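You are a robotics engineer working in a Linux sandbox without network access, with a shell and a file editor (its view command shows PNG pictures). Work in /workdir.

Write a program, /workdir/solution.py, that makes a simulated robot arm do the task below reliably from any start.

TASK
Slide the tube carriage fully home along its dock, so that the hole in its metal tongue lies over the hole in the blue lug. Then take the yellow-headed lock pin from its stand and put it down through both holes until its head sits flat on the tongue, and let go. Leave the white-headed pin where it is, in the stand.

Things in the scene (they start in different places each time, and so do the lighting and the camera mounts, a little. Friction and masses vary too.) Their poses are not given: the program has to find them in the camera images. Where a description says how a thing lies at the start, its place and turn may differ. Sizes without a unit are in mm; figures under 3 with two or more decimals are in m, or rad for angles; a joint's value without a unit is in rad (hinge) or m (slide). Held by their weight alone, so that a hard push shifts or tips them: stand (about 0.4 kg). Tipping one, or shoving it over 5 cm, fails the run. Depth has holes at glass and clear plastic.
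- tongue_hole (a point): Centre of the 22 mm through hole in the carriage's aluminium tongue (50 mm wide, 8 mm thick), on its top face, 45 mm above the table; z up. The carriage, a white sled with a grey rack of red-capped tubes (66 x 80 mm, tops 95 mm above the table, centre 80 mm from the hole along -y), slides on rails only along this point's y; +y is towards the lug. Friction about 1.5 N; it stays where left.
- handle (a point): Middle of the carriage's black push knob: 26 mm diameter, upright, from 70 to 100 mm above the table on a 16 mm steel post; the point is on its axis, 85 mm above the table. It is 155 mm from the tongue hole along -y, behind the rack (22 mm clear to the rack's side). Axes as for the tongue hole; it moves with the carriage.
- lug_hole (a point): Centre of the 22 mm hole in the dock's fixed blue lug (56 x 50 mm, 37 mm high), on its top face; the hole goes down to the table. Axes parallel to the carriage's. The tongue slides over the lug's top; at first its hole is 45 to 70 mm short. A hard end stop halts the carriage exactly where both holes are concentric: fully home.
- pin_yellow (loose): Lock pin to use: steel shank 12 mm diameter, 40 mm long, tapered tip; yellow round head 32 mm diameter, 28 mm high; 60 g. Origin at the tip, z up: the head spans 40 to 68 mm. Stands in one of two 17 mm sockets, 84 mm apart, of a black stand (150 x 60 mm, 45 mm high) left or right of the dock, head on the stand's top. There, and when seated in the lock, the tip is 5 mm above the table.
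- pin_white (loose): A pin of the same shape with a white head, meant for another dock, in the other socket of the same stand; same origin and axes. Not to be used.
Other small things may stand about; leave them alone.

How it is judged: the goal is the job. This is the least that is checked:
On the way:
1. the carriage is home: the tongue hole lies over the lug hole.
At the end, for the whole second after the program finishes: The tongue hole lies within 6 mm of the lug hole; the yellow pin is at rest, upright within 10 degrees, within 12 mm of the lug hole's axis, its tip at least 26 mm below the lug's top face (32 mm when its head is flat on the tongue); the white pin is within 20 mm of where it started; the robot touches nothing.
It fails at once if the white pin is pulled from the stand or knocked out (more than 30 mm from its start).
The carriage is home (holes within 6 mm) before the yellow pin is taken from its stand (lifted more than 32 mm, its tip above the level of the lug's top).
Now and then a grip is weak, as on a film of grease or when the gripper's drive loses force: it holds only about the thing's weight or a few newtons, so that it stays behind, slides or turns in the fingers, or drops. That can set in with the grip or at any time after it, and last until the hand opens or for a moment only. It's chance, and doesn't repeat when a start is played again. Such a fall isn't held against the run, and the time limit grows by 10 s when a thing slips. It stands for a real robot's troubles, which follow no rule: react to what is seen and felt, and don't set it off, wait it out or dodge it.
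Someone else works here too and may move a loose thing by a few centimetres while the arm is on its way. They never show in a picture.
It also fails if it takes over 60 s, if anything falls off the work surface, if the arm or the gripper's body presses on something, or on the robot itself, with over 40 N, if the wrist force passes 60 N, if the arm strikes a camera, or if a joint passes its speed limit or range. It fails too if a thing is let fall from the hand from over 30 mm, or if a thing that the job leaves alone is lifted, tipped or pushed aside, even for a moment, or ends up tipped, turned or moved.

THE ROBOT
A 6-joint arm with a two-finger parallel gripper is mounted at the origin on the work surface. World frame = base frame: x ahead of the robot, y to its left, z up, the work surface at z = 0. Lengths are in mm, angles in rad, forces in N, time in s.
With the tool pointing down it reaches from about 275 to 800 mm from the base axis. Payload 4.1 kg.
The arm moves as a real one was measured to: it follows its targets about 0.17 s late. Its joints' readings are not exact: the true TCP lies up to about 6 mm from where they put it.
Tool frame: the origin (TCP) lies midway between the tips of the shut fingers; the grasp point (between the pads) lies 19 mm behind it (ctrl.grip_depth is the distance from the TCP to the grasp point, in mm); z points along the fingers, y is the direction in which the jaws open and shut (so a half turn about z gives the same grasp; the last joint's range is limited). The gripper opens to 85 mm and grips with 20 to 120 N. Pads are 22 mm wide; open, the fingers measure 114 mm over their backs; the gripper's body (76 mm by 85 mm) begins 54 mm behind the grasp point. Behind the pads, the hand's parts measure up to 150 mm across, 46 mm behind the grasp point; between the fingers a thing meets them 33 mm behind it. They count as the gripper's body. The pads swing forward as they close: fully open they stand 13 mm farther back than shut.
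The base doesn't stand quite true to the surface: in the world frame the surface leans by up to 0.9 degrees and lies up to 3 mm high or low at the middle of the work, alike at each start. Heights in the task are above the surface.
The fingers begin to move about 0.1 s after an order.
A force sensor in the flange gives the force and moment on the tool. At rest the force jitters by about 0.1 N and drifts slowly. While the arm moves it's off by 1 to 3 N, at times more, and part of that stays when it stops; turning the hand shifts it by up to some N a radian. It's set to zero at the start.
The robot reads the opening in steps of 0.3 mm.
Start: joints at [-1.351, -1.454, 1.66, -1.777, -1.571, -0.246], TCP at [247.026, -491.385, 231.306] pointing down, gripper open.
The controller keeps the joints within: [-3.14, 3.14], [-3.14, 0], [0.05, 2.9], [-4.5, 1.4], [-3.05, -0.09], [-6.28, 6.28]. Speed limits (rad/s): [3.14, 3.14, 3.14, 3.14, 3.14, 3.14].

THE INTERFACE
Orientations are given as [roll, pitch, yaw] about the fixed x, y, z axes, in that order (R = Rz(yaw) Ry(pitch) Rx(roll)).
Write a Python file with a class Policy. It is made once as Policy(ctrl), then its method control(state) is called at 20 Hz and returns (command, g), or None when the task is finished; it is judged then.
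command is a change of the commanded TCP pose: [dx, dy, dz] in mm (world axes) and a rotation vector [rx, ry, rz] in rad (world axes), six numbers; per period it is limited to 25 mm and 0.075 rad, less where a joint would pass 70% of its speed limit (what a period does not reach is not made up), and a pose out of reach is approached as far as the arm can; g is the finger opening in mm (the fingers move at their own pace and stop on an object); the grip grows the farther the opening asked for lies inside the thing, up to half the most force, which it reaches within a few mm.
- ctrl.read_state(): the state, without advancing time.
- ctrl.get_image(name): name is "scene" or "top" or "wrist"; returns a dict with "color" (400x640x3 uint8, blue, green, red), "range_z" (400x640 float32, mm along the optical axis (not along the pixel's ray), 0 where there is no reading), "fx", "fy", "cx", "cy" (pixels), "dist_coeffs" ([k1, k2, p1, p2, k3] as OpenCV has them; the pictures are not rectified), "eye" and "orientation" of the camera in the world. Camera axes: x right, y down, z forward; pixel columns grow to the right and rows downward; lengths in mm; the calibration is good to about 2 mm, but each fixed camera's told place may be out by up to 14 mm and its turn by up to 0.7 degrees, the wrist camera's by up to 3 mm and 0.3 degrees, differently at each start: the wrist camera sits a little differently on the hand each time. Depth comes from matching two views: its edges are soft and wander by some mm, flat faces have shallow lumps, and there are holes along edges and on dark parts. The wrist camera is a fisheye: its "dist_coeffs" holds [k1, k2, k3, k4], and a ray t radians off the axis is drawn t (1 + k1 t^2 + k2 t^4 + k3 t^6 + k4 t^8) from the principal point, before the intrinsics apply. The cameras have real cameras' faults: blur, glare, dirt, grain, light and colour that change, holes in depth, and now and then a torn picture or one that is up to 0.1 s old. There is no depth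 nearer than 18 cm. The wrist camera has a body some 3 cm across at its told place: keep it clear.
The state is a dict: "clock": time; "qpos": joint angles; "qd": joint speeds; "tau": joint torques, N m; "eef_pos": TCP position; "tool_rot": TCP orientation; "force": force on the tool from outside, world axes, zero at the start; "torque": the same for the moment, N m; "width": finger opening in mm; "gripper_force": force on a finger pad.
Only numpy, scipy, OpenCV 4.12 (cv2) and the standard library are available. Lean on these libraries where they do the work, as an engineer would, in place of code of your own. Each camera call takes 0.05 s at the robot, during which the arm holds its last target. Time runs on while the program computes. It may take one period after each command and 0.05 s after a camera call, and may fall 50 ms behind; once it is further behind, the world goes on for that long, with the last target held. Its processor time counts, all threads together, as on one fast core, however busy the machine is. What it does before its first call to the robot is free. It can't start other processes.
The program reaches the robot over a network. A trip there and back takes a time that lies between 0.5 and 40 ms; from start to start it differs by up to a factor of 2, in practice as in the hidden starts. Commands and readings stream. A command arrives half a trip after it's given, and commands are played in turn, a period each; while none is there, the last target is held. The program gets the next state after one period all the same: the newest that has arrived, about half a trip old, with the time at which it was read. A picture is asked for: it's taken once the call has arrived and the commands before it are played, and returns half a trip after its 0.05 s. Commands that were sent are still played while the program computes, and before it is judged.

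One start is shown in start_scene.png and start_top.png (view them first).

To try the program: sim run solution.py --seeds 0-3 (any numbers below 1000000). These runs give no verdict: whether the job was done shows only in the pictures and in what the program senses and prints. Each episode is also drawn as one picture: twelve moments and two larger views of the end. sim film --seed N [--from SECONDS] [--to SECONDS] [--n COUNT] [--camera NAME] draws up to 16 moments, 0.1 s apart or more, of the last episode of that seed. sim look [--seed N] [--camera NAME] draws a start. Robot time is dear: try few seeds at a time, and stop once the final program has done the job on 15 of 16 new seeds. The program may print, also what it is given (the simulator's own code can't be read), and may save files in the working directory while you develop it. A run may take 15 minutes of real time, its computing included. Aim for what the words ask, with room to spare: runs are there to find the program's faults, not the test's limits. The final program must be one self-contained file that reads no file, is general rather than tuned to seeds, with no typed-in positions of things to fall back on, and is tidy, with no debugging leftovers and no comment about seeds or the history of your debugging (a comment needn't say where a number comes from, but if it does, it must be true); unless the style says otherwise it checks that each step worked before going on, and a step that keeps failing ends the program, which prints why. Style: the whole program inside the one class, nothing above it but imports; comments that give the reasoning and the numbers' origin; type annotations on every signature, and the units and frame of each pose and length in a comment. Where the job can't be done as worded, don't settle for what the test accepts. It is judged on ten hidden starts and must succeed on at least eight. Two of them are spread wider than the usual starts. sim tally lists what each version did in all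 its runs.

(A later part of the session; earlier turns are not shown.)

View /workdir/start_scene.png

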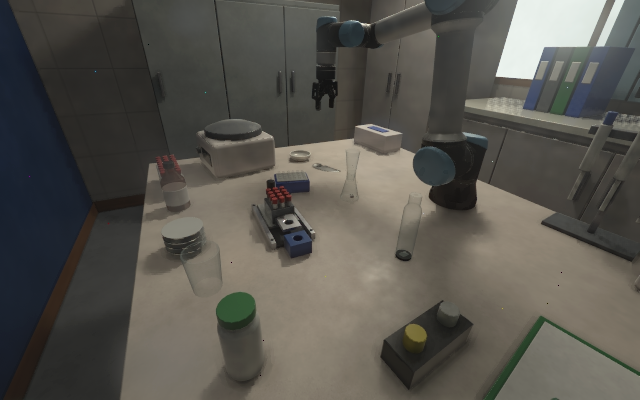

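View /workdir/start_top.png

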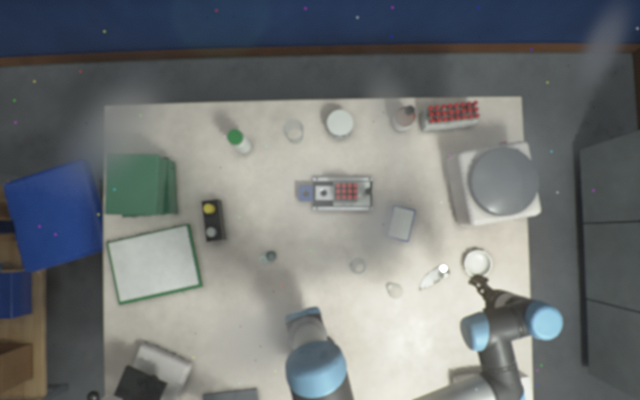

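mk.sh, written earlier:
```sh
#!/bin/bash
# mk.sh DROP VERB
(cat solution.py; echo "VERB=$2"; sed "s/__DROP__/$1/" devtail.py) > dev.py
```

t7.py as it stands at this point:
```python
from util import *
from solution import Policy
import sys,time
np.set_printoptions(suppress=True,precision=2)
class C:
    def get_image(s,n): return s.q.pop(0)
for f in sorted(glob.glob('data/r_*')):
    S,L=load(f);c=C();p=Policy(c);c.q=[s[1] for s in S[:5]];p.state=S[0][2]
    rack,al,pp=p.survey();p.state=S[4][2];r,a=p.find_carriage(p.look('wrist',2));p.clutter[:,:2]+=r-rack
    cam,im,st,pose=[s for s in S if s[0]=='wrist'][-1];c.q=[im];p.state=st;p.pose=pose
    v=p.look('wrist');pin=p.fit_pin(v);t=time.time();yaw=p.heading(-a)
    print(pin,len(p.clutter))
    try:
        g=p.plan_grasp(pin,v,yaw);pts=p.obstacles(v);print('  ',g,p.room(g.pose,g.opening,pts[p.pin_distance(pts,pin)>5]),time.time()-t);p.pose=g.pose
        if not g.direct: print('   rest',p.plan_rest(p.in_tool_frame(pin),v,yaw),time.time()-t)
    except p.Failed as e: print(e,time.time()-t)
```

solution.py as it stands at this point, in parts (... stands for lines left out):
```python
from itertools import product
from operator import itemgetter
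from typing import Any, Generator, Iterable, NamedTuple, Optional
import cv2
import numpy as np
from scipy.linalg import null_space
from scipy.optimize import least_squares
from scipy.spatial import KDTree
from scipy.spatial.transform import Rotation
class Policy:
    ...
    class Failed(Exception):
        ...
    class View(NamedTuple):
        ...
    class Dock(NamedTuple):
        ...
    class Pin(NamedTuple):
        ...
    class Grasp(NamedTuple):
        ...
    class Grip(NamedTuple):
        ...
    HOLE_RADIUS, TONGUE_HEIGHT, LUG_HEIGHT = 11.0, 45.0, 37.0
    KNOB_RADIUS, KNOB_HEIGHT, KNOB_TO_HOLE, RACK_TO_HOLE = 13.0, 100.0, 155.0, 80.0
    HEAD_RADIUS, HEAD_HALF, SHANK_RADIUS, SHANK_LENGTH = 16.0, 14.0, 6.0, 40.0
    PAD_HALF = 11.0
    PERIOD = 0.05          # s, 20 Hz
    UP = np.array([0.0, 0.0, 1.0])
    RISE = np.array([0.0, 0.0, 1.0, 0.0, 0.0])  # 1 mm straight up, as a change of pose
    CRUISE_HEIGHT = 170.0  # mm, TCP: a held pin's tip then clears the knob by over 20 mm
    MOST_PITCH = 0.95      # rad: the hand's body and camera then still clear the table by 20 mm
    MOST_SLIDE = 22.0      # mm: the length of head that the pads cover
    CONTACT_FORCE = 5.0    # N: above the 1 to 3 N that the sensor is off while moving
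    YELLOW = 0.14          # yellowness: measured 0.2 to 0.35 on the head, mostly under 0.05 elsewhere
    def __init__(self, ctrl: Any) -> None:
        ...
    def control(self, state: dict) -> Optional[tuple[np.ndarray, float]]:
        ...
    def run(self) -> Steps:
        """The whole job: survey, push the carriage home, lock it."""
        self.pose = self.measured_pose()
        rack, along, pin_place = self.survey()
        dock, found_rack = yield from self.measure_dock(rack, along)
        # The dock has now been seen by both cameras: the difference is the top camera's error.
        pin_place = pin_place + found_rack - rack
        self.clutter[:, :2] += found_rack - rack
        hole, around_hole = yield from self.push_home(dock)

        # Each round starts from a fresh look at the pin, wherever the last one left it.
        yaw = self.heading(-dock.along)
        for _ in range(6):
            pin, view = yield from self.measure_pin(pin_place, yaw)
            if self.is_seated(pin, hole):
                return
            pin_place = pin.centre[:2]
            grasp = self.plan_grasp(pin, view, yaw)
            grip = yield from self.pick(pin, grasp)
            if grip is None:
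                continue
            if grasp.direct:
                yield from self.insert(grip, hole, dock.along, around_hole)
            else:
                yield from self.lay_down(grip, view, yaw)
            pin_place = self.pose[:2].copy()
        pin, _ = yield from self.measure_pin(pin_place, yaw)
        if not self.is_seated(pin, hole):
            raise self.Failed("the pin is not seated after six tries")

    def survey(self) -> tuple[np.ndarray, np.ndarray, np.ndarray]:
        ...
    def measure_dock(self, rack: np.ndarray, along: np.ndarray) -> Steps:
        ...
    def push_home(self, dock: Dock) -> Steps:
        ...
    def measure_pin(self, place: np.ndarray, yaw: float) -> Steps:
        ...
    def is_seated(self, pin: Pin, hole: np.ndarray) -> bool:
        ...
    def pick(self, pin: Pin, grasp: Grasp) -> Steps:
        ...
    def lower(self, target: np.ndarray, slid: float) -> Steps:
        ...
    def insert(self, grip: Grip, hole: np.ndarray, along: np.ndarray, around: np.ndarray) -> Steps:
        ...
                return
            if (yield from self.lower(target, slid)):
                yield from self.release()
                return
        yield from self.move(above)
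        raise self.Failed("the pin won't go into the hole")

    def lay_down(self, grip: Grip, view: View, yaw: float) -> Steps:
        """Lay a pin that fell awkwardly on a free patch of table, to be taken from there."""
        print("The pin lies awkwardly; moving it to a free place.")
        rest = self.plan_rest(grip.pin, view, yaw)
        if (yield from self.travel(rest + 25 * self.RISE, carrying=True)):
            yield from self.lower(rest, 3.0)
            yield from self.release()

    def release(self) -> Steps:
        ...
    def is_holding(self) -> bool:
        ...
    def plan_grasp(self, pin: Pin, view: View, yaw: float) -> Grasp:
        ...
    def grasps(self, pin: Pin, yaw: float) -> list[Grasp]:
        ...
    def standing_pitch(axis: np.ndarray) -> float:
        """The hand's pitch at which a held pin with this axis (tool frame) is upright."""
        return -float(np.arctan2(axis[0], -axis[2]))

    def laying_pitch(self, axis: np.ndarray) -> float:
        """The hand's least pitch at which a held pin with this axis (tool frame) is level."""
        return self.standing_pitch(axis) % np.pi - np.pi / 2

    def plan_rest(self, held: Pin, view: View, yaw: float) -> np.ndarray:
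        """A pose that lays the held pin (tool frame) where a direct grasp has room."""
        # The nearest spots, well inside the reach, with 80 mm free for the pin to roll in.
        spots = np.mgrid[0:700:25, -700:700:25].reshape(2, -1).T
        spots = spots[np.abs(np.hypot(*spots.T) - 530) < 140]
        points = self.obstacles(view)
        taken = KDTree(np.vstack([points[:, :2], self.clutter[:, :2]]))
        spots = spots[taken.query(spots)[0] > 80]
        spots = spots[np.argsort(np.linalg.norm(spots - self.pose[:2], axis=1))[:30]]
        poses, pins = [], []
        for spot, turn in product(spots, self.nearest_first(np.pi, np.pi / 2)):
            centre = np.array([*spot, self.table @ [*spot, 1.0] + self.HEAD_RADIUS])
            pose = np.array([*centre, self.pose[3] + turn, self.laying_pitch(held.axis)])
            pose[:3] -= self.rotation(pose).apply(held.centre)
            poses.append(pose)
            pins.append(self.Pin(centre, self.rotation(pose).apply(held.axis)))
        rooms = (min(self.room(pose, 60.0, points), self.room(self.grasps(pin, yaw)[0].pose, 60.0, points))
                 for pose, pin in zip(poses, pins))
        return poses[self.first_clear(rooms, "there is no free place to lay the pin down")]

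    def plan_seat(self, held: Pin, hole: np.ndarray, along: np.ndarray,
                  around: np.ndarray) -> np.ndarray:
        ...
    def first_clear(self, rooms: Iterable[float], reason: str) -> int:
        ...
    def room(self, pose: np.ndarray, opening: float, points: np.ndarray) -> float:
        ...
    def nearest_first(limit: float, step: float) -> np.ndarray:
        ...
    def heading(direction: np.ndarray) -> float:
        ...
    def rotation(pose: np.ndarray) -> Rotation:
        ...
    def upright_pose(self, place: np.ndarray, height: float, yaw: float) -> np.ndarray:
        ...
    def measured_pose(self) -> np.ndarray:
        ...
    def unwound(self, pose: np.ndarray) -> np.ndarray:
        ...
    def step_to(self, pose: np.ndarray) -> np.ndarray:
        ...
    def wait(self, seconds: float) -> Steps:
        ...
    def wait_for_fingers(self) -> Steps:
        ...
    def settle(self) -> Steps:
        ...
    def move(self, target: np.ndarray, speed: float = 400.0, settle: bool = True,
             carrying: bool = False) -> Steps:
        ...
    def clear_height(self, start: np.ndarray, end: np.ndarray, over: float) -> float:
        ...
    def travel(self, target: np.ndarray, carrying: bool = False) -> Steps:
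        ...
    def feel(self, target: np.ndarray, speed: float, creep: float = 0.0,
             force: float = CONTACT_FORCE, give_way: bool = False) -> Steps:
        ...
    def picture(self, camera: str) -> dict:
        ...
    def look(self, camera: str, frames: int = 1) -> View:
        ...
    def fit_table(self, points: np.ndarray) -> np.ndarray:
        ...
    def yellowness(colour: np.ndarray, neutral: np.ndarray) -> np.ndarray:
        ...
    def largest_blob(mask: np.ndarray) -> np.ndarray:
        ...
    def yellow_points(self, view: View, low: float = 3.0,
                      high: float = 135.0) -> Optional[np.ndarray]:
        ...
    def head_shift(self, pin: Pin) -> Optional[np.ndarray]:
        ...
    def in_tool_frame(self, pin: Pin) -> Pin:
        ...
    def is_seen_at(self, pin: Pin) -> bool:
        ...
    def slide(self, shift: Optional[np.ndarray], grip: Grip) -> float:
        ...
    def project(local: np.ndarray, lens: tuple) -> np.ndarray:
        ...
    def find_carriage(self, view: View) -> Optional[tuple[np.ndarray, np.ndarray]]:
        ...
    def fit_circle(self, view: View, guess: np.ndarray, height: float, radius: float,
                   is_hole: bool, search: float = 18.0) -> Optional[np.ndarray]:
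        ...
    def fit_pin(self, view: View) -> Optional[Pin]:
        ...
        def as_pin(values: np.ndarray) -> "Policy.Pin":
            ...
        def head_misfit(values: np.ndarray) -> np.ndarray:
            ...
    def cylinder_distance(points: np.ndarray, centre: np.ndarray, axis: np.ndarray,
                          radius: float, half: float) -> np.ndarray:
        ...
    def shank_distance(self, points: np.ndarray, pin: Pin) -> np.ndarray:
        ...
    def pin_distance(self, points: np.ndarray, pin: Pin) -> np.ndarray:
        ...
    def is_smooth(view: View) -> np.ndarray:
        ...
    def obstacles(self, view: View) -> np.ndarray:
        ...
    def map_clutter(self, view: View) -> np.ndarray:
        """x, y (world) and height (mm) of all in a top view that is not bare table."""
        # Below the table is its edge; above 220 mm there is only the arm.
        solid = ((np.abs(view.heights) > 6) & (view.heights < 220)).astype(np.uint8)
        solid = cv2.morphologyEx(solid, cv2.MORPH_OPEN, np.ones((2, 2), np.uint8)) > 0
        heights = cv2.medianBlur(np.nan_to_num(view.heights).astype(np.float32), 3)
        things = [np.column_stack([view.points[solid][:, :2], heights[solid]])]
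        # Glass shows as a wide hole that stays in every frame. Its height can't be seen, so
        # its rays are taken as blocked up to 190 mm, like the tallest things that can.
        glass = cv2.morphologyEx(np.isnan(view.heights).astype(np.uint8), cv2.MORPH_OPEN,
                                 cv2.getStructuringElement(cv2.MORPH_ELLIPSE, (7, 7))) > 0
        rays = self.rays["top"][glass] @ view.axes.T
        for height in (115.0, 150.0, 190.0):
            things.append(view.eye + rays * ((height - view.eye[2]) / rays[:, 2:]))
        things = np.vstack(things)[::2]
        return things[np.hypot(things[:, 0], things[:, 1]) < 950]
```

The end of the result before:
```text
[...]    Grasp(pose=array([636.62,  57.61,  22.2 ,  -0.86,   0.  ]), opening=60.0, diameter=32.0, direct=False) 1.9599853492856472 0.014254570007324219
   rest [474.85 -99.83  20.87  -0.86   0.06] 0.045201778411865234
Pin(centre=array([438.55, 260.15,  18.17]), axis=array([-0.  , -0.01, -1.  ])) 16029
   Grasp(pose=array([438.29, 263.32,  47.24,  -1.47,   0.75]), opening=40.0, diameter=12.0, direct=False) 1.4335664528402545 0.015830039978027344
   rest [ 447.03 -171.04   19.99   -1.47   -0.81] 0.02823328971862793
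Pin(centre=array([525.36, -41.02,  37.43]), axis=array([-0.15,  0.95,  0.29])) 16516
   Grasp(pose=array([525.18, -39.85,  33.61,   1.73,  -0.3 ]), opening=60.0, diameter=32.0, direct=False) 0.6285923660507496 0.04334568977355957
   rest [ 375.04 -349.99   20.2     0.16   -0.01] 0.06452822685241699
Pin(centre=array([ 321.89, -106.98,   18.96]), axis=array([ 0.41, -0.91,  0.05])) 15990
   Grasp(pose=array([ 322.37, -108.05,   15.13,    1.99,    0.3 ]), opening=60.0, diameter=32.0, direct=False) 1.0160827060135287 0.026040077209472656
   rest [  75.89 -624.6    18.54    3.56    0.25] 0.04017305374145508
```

```bash
cd /workdir; python3 - <<'E'
s=open('solution.py').read()
def rep(a,b):
    global s
    assert s.count(a)==1,a
    s=s.replace(a,b)
rep("self.lay_down(grip, view, yaw)","self.lay_down(grip, hole, view, yaw)")
rep('''def lay_down(self, grip: Grip, view: View, yaw: float) -> Steps:
        """Lay a pin that fell awkwardly on a free patch of table, to be taken from there."""''','''def lay_down(self, grip: Grip, hole: np.ndarray, view: View, yaw: float) -> Steps:
        """Lay a pin that fell awkwardly on free table on the way to the hole (mm, world)."""''')
rep("self.plan_rest(grip.pin, view, yaw)","self.plan_rest(grip.pin, hole, view, yaw)")
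rep("def plan_rest(self, held: Pin, view","def plan_rest(self, held: Pin, hole: np.ndarray, view")
rep("# The nearest spots, well inside the reach, with 80 mm free for the pin to roll in.","# Spots well inside the reach, with 65 mm free for the pin, by the length of the detour.")
rep('''[0] > 80]
        spots = spots[np.argsort(np.linalg.norm(spots - self.pose[:2], axis=1))[:30]]''','''[0] > 65]
        detours = np.hypot(*(spots - self.pose[:2]).T) + np.hypot(*(spots - hole[:2]).T)
        spots = spots[np.argsort(detours)[:40]]''')
rep('''        things = np.vstack(things)[::2]''','''        # What the arm hides is not known to be free.
        rays = self.rays["top"][view.heights >= 220][::4] @ view.axes.T
        things.append(view.eye - rays * (view.eye[2] / rays[:, 2:]))
        things = np.vstack(things)[::2]''')
open('solution.py','w').write(s)
s=open('t7.py').read()
s=s.replace("p.in_tool_frame(pin),v,yaw)","p.in_tool_frame(pin),np.r_[r+190*a,0],v,yaw)")
s+='''    M=np.full((500,900,3),255,'u1')
    for x,y,h in p.clutter[np.argsort(p.clutter[:,2])]: cv2.circle(M,(int(450-y/2),int(490-x/2)),2,cv2.applyColorMap(np.uint8([[np.clip(h,0,200)*1.25]]),cv2.COLORMAP_TURBO)[0,0].tolist(),-1)
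    MM=globals().get('MM',[])+[M]
cv2.imwrite('pics/a.png',np.vstack([np.hstack(MM[:2]),np.hstack(MM[2:4])]))
'''
open('t7.py','w').write(s)
E
python3 t7.py
```

View /workdir/pics/a.png

```text
Pin(centre=array([636.62,  57.61,  26.2 ]), axis=array([ 0.65, -0.76,  0.06])) 17596
   Grasp(pose=array([636.62,  57.61,  22.2 ,  -0.86,   0.  ]), opening=60.0, diameter=32.0, direct=False) 1.9599853492856472 0.0161435604095459
   rest [625.17 175.15  21.38  -2.44   0.06] 0.057160377502441406
Pin(centre=array([438.55, 260.15,  18.17]), axis=array([-0.  , -0.01, -1.  ])) 17457
   Grasp(pose=array([438.29, 263.32,  47.24,  -1.47,   0.75]), opening=40.0, diameter=12.0, direct=False) 1.4335664528402545 0.015307188034057617
   rest [272.03 328.96  15.27  -1.47  -0.81] 0.029498577117919922
Pin(centre=array([525.36, -41.02,  37.43]), axis=array([-0.15,  0.95,  0.29])) 17921
   Grasp(pose=array([525.18, -39.85,  33.61,   1.73,  -0.3 ]), opening=60.0, diameter=32.0, direct=False) 0.6285923660507496 0.0435338020324707
   rest [249.99 350.04  13.97   1.73  -0.01] 0.06147885322570801
Pin(centre=array([ 321.89, -106.98,   18.96]), axis=array([ 0.41, -0.91,  0.05])) 17491
   Grasp(pose=array([ 322.37, -108.05,   15.13,    1.99,    0.3 ]), opening=60.0, diameter=32.0, direct=False) 1.0160827060135287 0.02082681655883789
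   rest [549.6  -24.11  17.04   5.13   0.25] 0.03948807716369629
```

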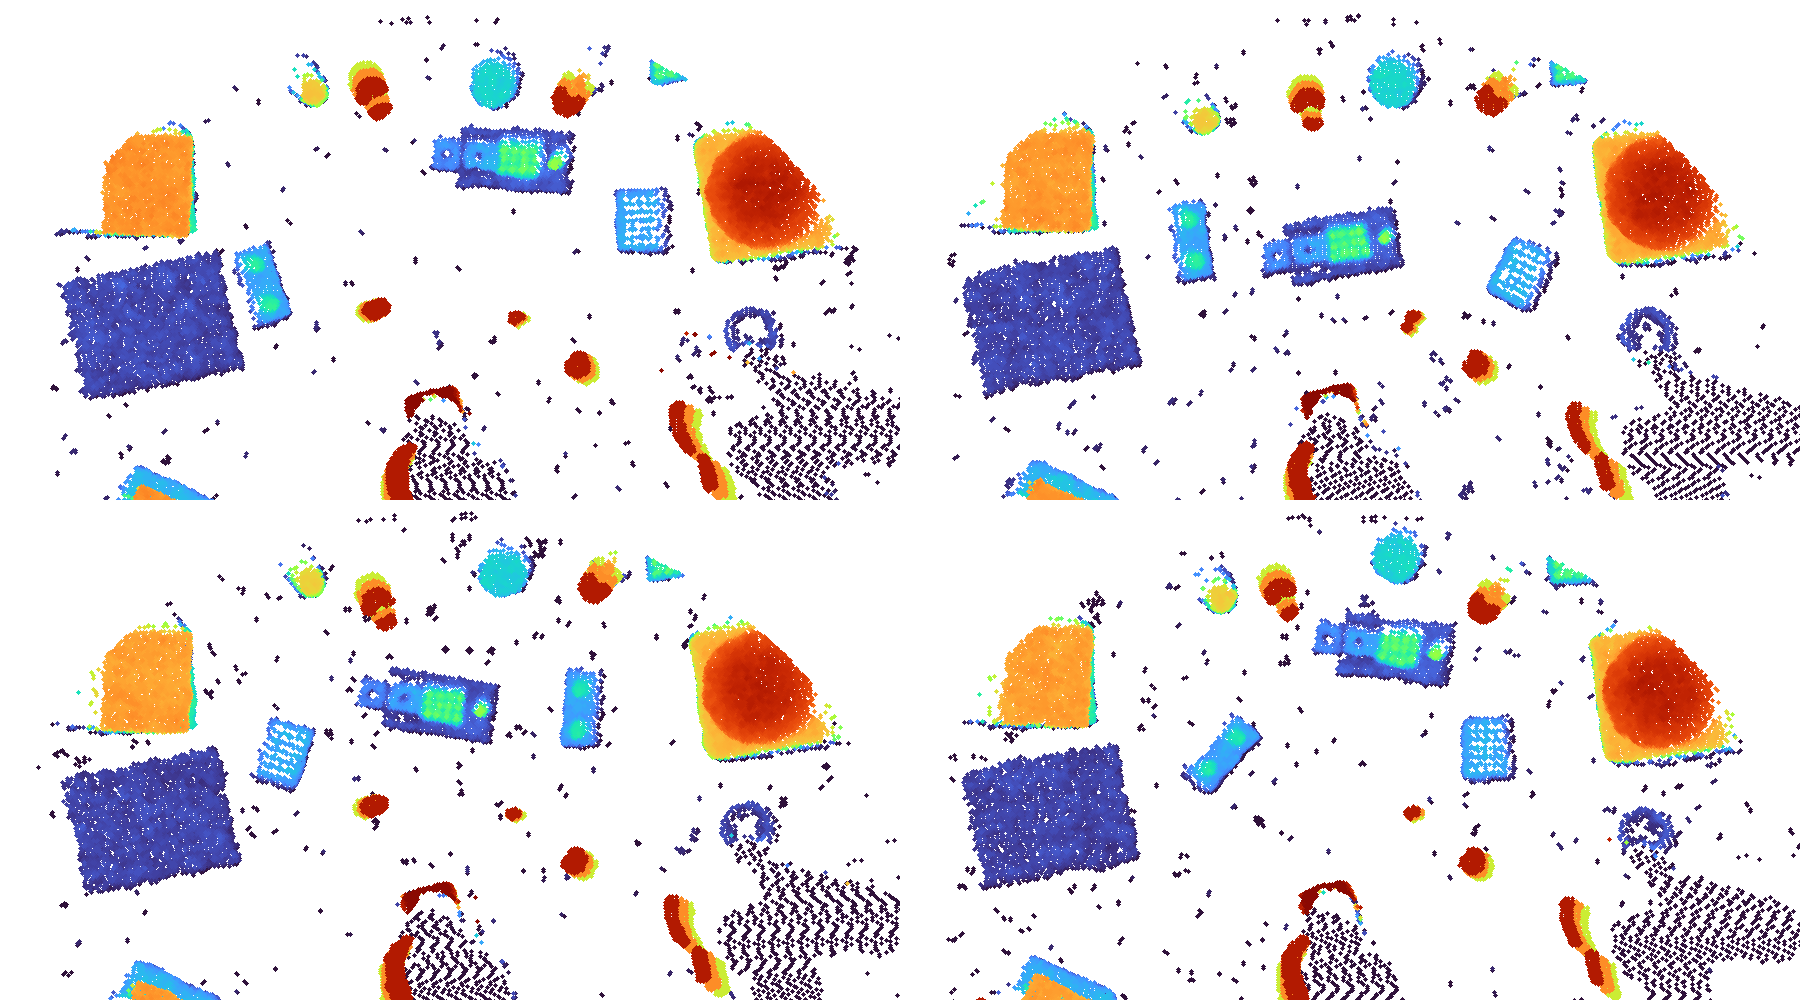

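```bash
cd /workdir; python3 - <<'E'
s=open('solution.py').read()
def rep(a,b):
    global s
    assert s.count(a)==1,a
    s=s.replace(a,b)
i=s.index("        # Below the table is its edge");j=s.index("        things = [np.column_stack")
s=s[:i]+'''        # The median removes 2 mm of noise. Below the table is its edge; above 220 mm, only the arm.
        heights = cv2.medianBlur(np.nan_to_num(view.heights).astype(np.float32), 5)
        solid = (np.abs(heights) > 6) & (heights < 220) & (np.abs(view.heights - heights) < 15)
'''+s[j:]
rep("(7, 7))) > 0","(6, 6))) > 0")
open('solution.py','w').write(s)
E
python3 t7.py; mkdir -p old; mv data/r_* old/; ./mk.sh 1 1; sim run dev.py --seeds 5-8
```

```text
Pin(centre=array([636.62,  57.61,  26.2 ]), axis=array([ 0.65, -0.76,  0.06])) 17515
   Grasp(pose=array([636.62,  57.61,  22.2 ,  -0.86,   0.  ]), opening=60.0, diameter=32.0, direct=False) 1.9599853492856472 0.01452016830444336
   rest [650.17 150.15  21.96  -2.44   0.06] 0.03596854209899902
Pin(centre=array([438.55, 260.15,  18.17]), axis=array([-0.  , -0.01, -1.  ])) 17344
   Grasp(pose=array([438.29, 263.32,  47.24,  -1.47,   0.75]), opening=40.0, diameter=12.0, direct=False) 1.4335664528402545 0.015499591827392578
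   rest [347.03 228.96  16.66  -1.47  -0.81] 0.04117012023925781
Pin(centre=array([525.36, -41.02,  37.43]), axis=array([-0.15,  0.95,  0.29])) 17760
   Grasp(pose=array([525.18, -39.85,  33.61,   1.73,  -0.3 ]), opening=60.0, diameter=32.0, direct=False) 0.6285923660507496 0.04314827919006348
   rest [425.01  49.96  18.26   4.87  -0.01] 0.06701922416687012
Pin(centre=array([ 321.89, -106.98,   18.96]), axis=array([ 0.41, -0.91,  0.05])) 17401
   Grasp(pose=array([ 320.61, -104.12,   16.47,   -1.15,    0.9 ]), opening=60.0, diameter=32.0, direct=True) 0.4341157435893533 0.027187347412109375
seed 5: ran (51.81 s, 0.38 s of it while the program computed)
  peaks (forces smoothed over 0.04 s; joint_speed as a share of its limit): {'wrist_N': 9.88, 'joint_speed': 0.39}
  printed:
    2.9 dock lug [697.5  35.5  44.1] ang -8 gap 62.5 span 151.6
    6.4   feel False left 0.0 peak 1.9 end [ 0.6 -0.4 -0.5]
    10.0   feel True left 6.3 peak 11.1 end [-1.4 -4.6 -1.2]
    13.5 home: hole-lug [0.  1.5 8.2]
    16.6 pin [496.3 219.9  62.4] [0. 0. 1.] rel hole [-201.2  182.9   10. ] guess off 5.0
    16.6 grasp [496.3  219.92  53.87  -1.71   0.  ] (60.0, 32.0, True)
          18.0:[-0.8 -0.8 -0.3] w60 f0
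    19.5   feel False left 0.0 peak 1.7 end [ 0.1 -0.2  0.7]
          19.5:[-0.4 -0.6 -0.2] w60 f0 | 20.1:[-0.4  1.7 -0.3] w30 f59 | 20.9:[-0.1  1.9 -0.1] w30 f59 | 21.9:[-0.4  1.9 -0.3] w30 f59
    21.9 seat [697.47  36.99  57.84  -1.71   0.  ] held [-0.   0.  -8.5]
    23.4 FORCED DROP
    The pin was dropped on the way; looking for it.
    30.1 pin [385.6 -81.7  22.7] [ 0.57 -0.76  0.31] rel hole [-311.8 -118.7  -29.6] guess off 335.0
    30.1 grasp [384.   -79.56  19.82  -0.92   0.75] (60.0, 32.0, True)
          33.6:[ 1.9 -0.6  0.6] w60 f0
    35.1   feel False left 0.0 peak 1.9 end [-0.1  0.5  0.5]
          35.1:[ 2.4 -0.2  1.2] w60 f0 | 35.6:[2. 2. 1.] w30 f60 | 36.5:[1.7 2.  0.8] w30 f60 | 37.5:[1.7 2.  0.8] w30 f60
    37.5 seat [698.63  35.44  62.84  -0.93  -0.51] held [-0.  0. -4.]
          41.2:[1.7 1.7 0.8] w30 f60
    46.1   feel True left 3.8 peak 7.7 end [ 0.9 -0.6  2.2]
    50.0 pin [697.1  37.8  66.4] [0. 0. 1.] rel hole [-0.4  0.8 14.1] guess off 4.0
    Done: the carriage is home and the yellow pin is seated.
    50.0 /workdir/data/r_1799214843.49.pkl
seed 6: stopped at 60.00 s: out of time (60.0 s)
  peaks (forces smoothed over 0.04 s; joint_speed as a share of its limit): {'wrist_N': 11.01, 'joint_speed': 0.44}
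  printed:
    3.4 dock lug [675.4   7.3  48.3] ang -5 gap 66.5 span 152.1
    6.8   feel False left 0.0 peak 1.8 end [ 0.9  0.1 -1. ]
    10.3   feel True left 8.1 peak 11.9 end [-1.6 -4.1 -1.3]
    13.7 home: hole-lug [0.  1.5 7.9]
    16.9 pin [380.6 360.7  64.3] [0. 0. 1.] rel hole [-294.8  351.9    8.1] guess off 7.0
    16.9 grasp [380.56 360.74  55.84  -1.65   0.  ] (60.0, 32.0, True)
          18.2:[ 0.   0.5 -0. ] w60 f0
    19.8   feel False left 0.0 peak 1.4 end [ 0.7 -0.4  0.4]
          19.8:[0.3 0.4 0.1] w60 f0 | 20.3:[0.2 1.8 0.1] w30 f59 | 21.2:[0.2 1.9 0.1] w30 f59 | 22.1:[0.2 2.2 0. ] w30 f59
    22.1 seat [675.37   8.81  61.75  -1.65  -0.  ] held [ 0.   0.  -8.5]
    24.0 FORCED DROP
    The pin was dropped on the way; looking for it.
    25.4 pin [640.   49.7  26.2] [ 0.62 -0.79  0.06] rel hole [-35.4  40.9 -30. ] guess off 14.0
    25.4 grasp [639.99  49.72  22.24  -0.91   0.  ] (60.0, 32.0, False)
          28.1:[2.6 1.1 1. ] w60 f0
    29.6   feel False left 0.0 peak 1.6 end [ 1.3  0.7 -0.7]
    The pin lies awkwardly; moving it to a free place.
          29.6:[2.7 0.6 1.3] w60 f0 | 30.2:[2.7 2.3 1.3] w29 f59 | 31.1:[2.7 2.4 1.3] w29 f59 | 32.0:[2.  2.1 1. ] w29 f59
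    38.6   feel True left 3.5 peak 9.6 end [-0.3  0.1  3.9]
    42.5 pin [646.3 150.   25.8] [-0.8  -0.59 -0.02] rel hole [-29.  141.2 -30.4] guess off 4.0
    42.5 grasp [648.52 151.64  22.89  -2.51   0.75] (60.0, 32.0, True)
          45.9:[ 2.3 -0.2  0.7] w60 f0
    47.4   feel False left 0.0 peak 1.7 end [ 0.3  0.1 -0.4]
          47.4:[ 2.4 -0.2  1.2] w60 f0 | 48.0:[1.7 2.  0.8] w29 f60 | 48.8:[1.7 1.7 0.8] w29 f60 | 49.8:[1.7 1.7 0.8] w29 f60
    49.8 seat [675.9    5.87  67.59  -1.39  -0.84] held [ 0.  0. -4.]
          54.0:[1.7 2.1 0.8] w29 f60
    59.4   feel True left 1.9 peak 9.0 end [1.  0.1 1.9]
seed 7: stopped at 80.00 s: out of time (80.0 s)
  peaks (forces smoothed over 0.04 s; joint_speed as a share of its limit): {'wrist_N': 12.42, 'joint_speed': 0.41}
  printed:
    3.6 dock lug [591.  147.5  45.2] ang -9 gap 64.7 span 152.6
    6.8   feel False left 0.0 peak 2.0 end [ 0.6 -0.4 -0.1]
    10.4   feel True left 7.7 peak 12.3 end [ 0.1 -3.8 -1.5]
    13.5 home: hole-lug [0.5 1.5 7.7]
    16.6 pin [ 515.1 -262.7   68.8] [0. 0. 1.] rel hole [ -76.5 -411.7   15.9] guess off 7.0
    16.6 grasp [ 515.06 -262.69   60.33   -1.73    0.  ] (60.0, 32.0, True)
          18.0:[ 0.  -0.3  0. ] w60 f0
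    19.5   feel False left 0.0 peak 1.9 end [ 0.2 -0.7 -0.2]
          19.5:[ 0.3 -0.6  0.2] w60 f0 | 20.1:[ 0.5 -0.   0.3] w30 f60 | 20.9:[0.5 0.1 0.3] w30 f59 | 21.9:[0.2 0.1 0.1] w30 f59
    21.9 seat [591.53 148.99  58.38  -1.73  -0.  ] held [ 0.   0.  -8.5]
    23.7 FORCED DROP
    The pin was dropped on the way; looking for it.
    29.1 pin [708.  279.7  24.5] [ 0.17  0.98 -0.01] rel hole [116.5 130.7 -28.4] guess off 174.0
    29.1 grasp [702.45 248.17  20.72   1.4    0.  ] (40.0, 12.0, False)
          35.0:[-1.6  0.8 -0.4] w40 f0
    36.5   feel False left 0.0 peak 1.6 end [ 0.4  0.1 -0.4]
    The pin lies awkwardly; moving it to a free place.
          36.5:[-1.3  0.5 -0.4] w40 f0 | 37.0:[-1.4  0.2 -0.4] w9 f61 | 37.9:[-1.4  0.5 -0.4] w9 f61 | 38.9:[-1.   0.5 -0.3] w9 f61
    47.6   feel True left 2.5 peak 9.6 end [ 0.2 -0.4  3.5]
    50.5 pin [474.7 177.8  21.5] [-0.17 -0.99 -0.  ] rel hole [-116.8   28.8  -31.4] guess off 29.0
    50.5 grasp [475.15 180.48  18.55  -1.74   0.75] (60.0, 32.0, True)
          53.5:[ 2.3 -0.6  0.7] w60 f0
    55.0   feel False left 0.0 peak 1.9 end [ 0.3 -0.7 -0.9]
    The pin slipped out of the fingers; trying again.
          55.0:[ 2.4 -0.5  1.2] w60 f0 | 55.6:[2.  0.1 1. ] w30 f59
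    59.5 pin [471.9 167.   21.8] [-0.17 -0.99 -0.  ] rel hole [-119.6   18.1  -31.1] guess off 11.0
    59.5 grasp [472.39 169.73  18.86  -1.74   0.75] (60.0, 32.0, True)
          62.5:[ 2.3 -0.6  0.7] w60 f0
    64.0   feel False left 0.0 peak 1.7 end [-0.2  0.7  0. ]
    The pin slipped out of the fingers; trying again.
          64.0:[ 2.4 -0.9  1.3] w60 f0 | 64.6:[2.3 0.1 1.2] w30 f59
    68.5 pin [469.8 160.3  21.8] [-0.18 -0.98  0.02] rel hole [-121.7   11.3  -31.1] guess off 7.0
    68.5 grasp [470.32 162.98  18.84  -1.75   0.75] (60.0, 32.0, True)
          71.5:[ 2.3 -1.   0.7] w60 f0
    73.0   feel False left 0.0 peak 1.5 end [ 1.2  0.1 -0.3]
          73.0:[ 2.4 -1.3  1.3] w60 f0 | 73.5:[2.  0.1 1. ] w30 f59 | 74.5:[ 2.  -0.2  1. ] w30 f59 | 75.5:[ 2.  -0.2  1. ] w30 f59
    75.5 seat [592.53 146.29  64.1   -1.21  -0.8 ] held [ 0.  0. -4.]
seed 8: ran (61.02 s, 0.47 s of it while the program computed)
  peaks (forces smoothed over 0.04 s; joint_speed as a share of its limit): {'wrist_N': 15.23, 'joint_speed': 0.46}
  printed:
    3.6 dock lug [470.2 142.7  41.8] ang 10 gap 64.2 span 152.8
    6.9   feel False left 0.0 peak 1.5 end [ 0.1 -0.6 -0.8]
    10.4   feel True left 7.6 peak 15.0 end [ 0.2 -4.5 -2.2]
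    13.1 home: hole-lug [-0.5  2.   8.2]
    14.8 pin [459.5 307.6  63.3] [0. 0. 1.] rel hole [-10.3 163.   13.2] guess off 4.0
    14.8 grasp [459.46 307.64  54.77  -1.4    0.  ] (60.0, 32.0, True)
          16.1:[-0.8  0.1 -0.3] w60 f0
    17.6   feel False left 0.0 peak 1.7 end [-1.1  0.4  0.7]
          17.6:[-0.4  0.1 -0.2] w60 f0 | 18.2:[-0.1 -0.1 -0. ] w30 f60 | 19.0:[-0.1  0.1 -0.1] w30 f59 | 20.1:[-0.1  0.1 -0.1] w30 f59
    20.1 seat [469.71 144.69  55.52  -1.92  -0.  ] held [ 0.   0.  -8.5]
    21.1 FORCED DROP
    The pin was dropped on the way; looking for it.
    24.6 pin [393.1 259.7  19.2] [-0.98 -0.19  0.  ] rel hole [-76.6 115.  -30.8] guess off 127.0
    24.6 grasp [395.75 260.19  16.29  -2.95   0.75] (60.0, 32.0, True)
          28.1:[ 0.8 -1.   0.2] w60 f0
    29.6   feel False left 0.0 peak 1.3 end [ 0.1  0.1 -0.6]
    The grip is weak; putting the pin back for a new one.
          29.6:[ 0.8 -0.9  0.4] w60 f0 | 30.2:[0.3 0.2 0.2] w30 f59 | 31.1:[4.7 0.5 2.3] w29 f59
    33.1   feel True left 9.0 peak 9.2 end [-0.3 -0.8  3.5]
    37.4 pin [387.8 259.6  19.2] [-0.98 -0.19  0.01] rel hole [-81.9 114.9 -30.8] guess off 5.0
    37.4 grasp [390.48 260.12  16.31  -2.95   0.75] (60.0, 32.0, True)
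          40.9:[ 0.4 -0.6  0.1] w60 f0
    42.4   feel False left 0.0 peak 1.7 end [-0.4 -0.6 -0.2]
          42.4:[ 0.4 -0.9  0.2] w60 f0 | 43.0:[ 0.  -0.2  0. ] w30 f59 | 43.9:[0.  0.2 0. ] w30 f59 | 45.0:[0.3 0.2 0.2] w30 f59
    45.0 seat [472.43 143.66  61.27  -0.36  -0.81] held [-0.  0. -4.]
          49.9:[0.7 0.2 0.3] w30 f59
    55.5   feel True left 2.2 peak 10.4 end [ 0.1 -0.2  3.4]
    59.2 pin [466.8 146.3  64. ] [0. 0. 1.] rel hole [-2.9  1.6 14. ] guess off 2.0
    Done: the carriage is home and the yellow pin is seated.
    59.2 /workdir/data/r_1799214858.25.pkl
seed 5 drawn, picture: /workdir/pics/film_26_5.png
seed 6 drawn, picture: /workdir/pics/film_26_6.png
seed 7 drawn, picture: /workdir/pics/film_26_7.png
seed 8 drawn, picture: /workdir/pics/film_26_8.png
4 run
```

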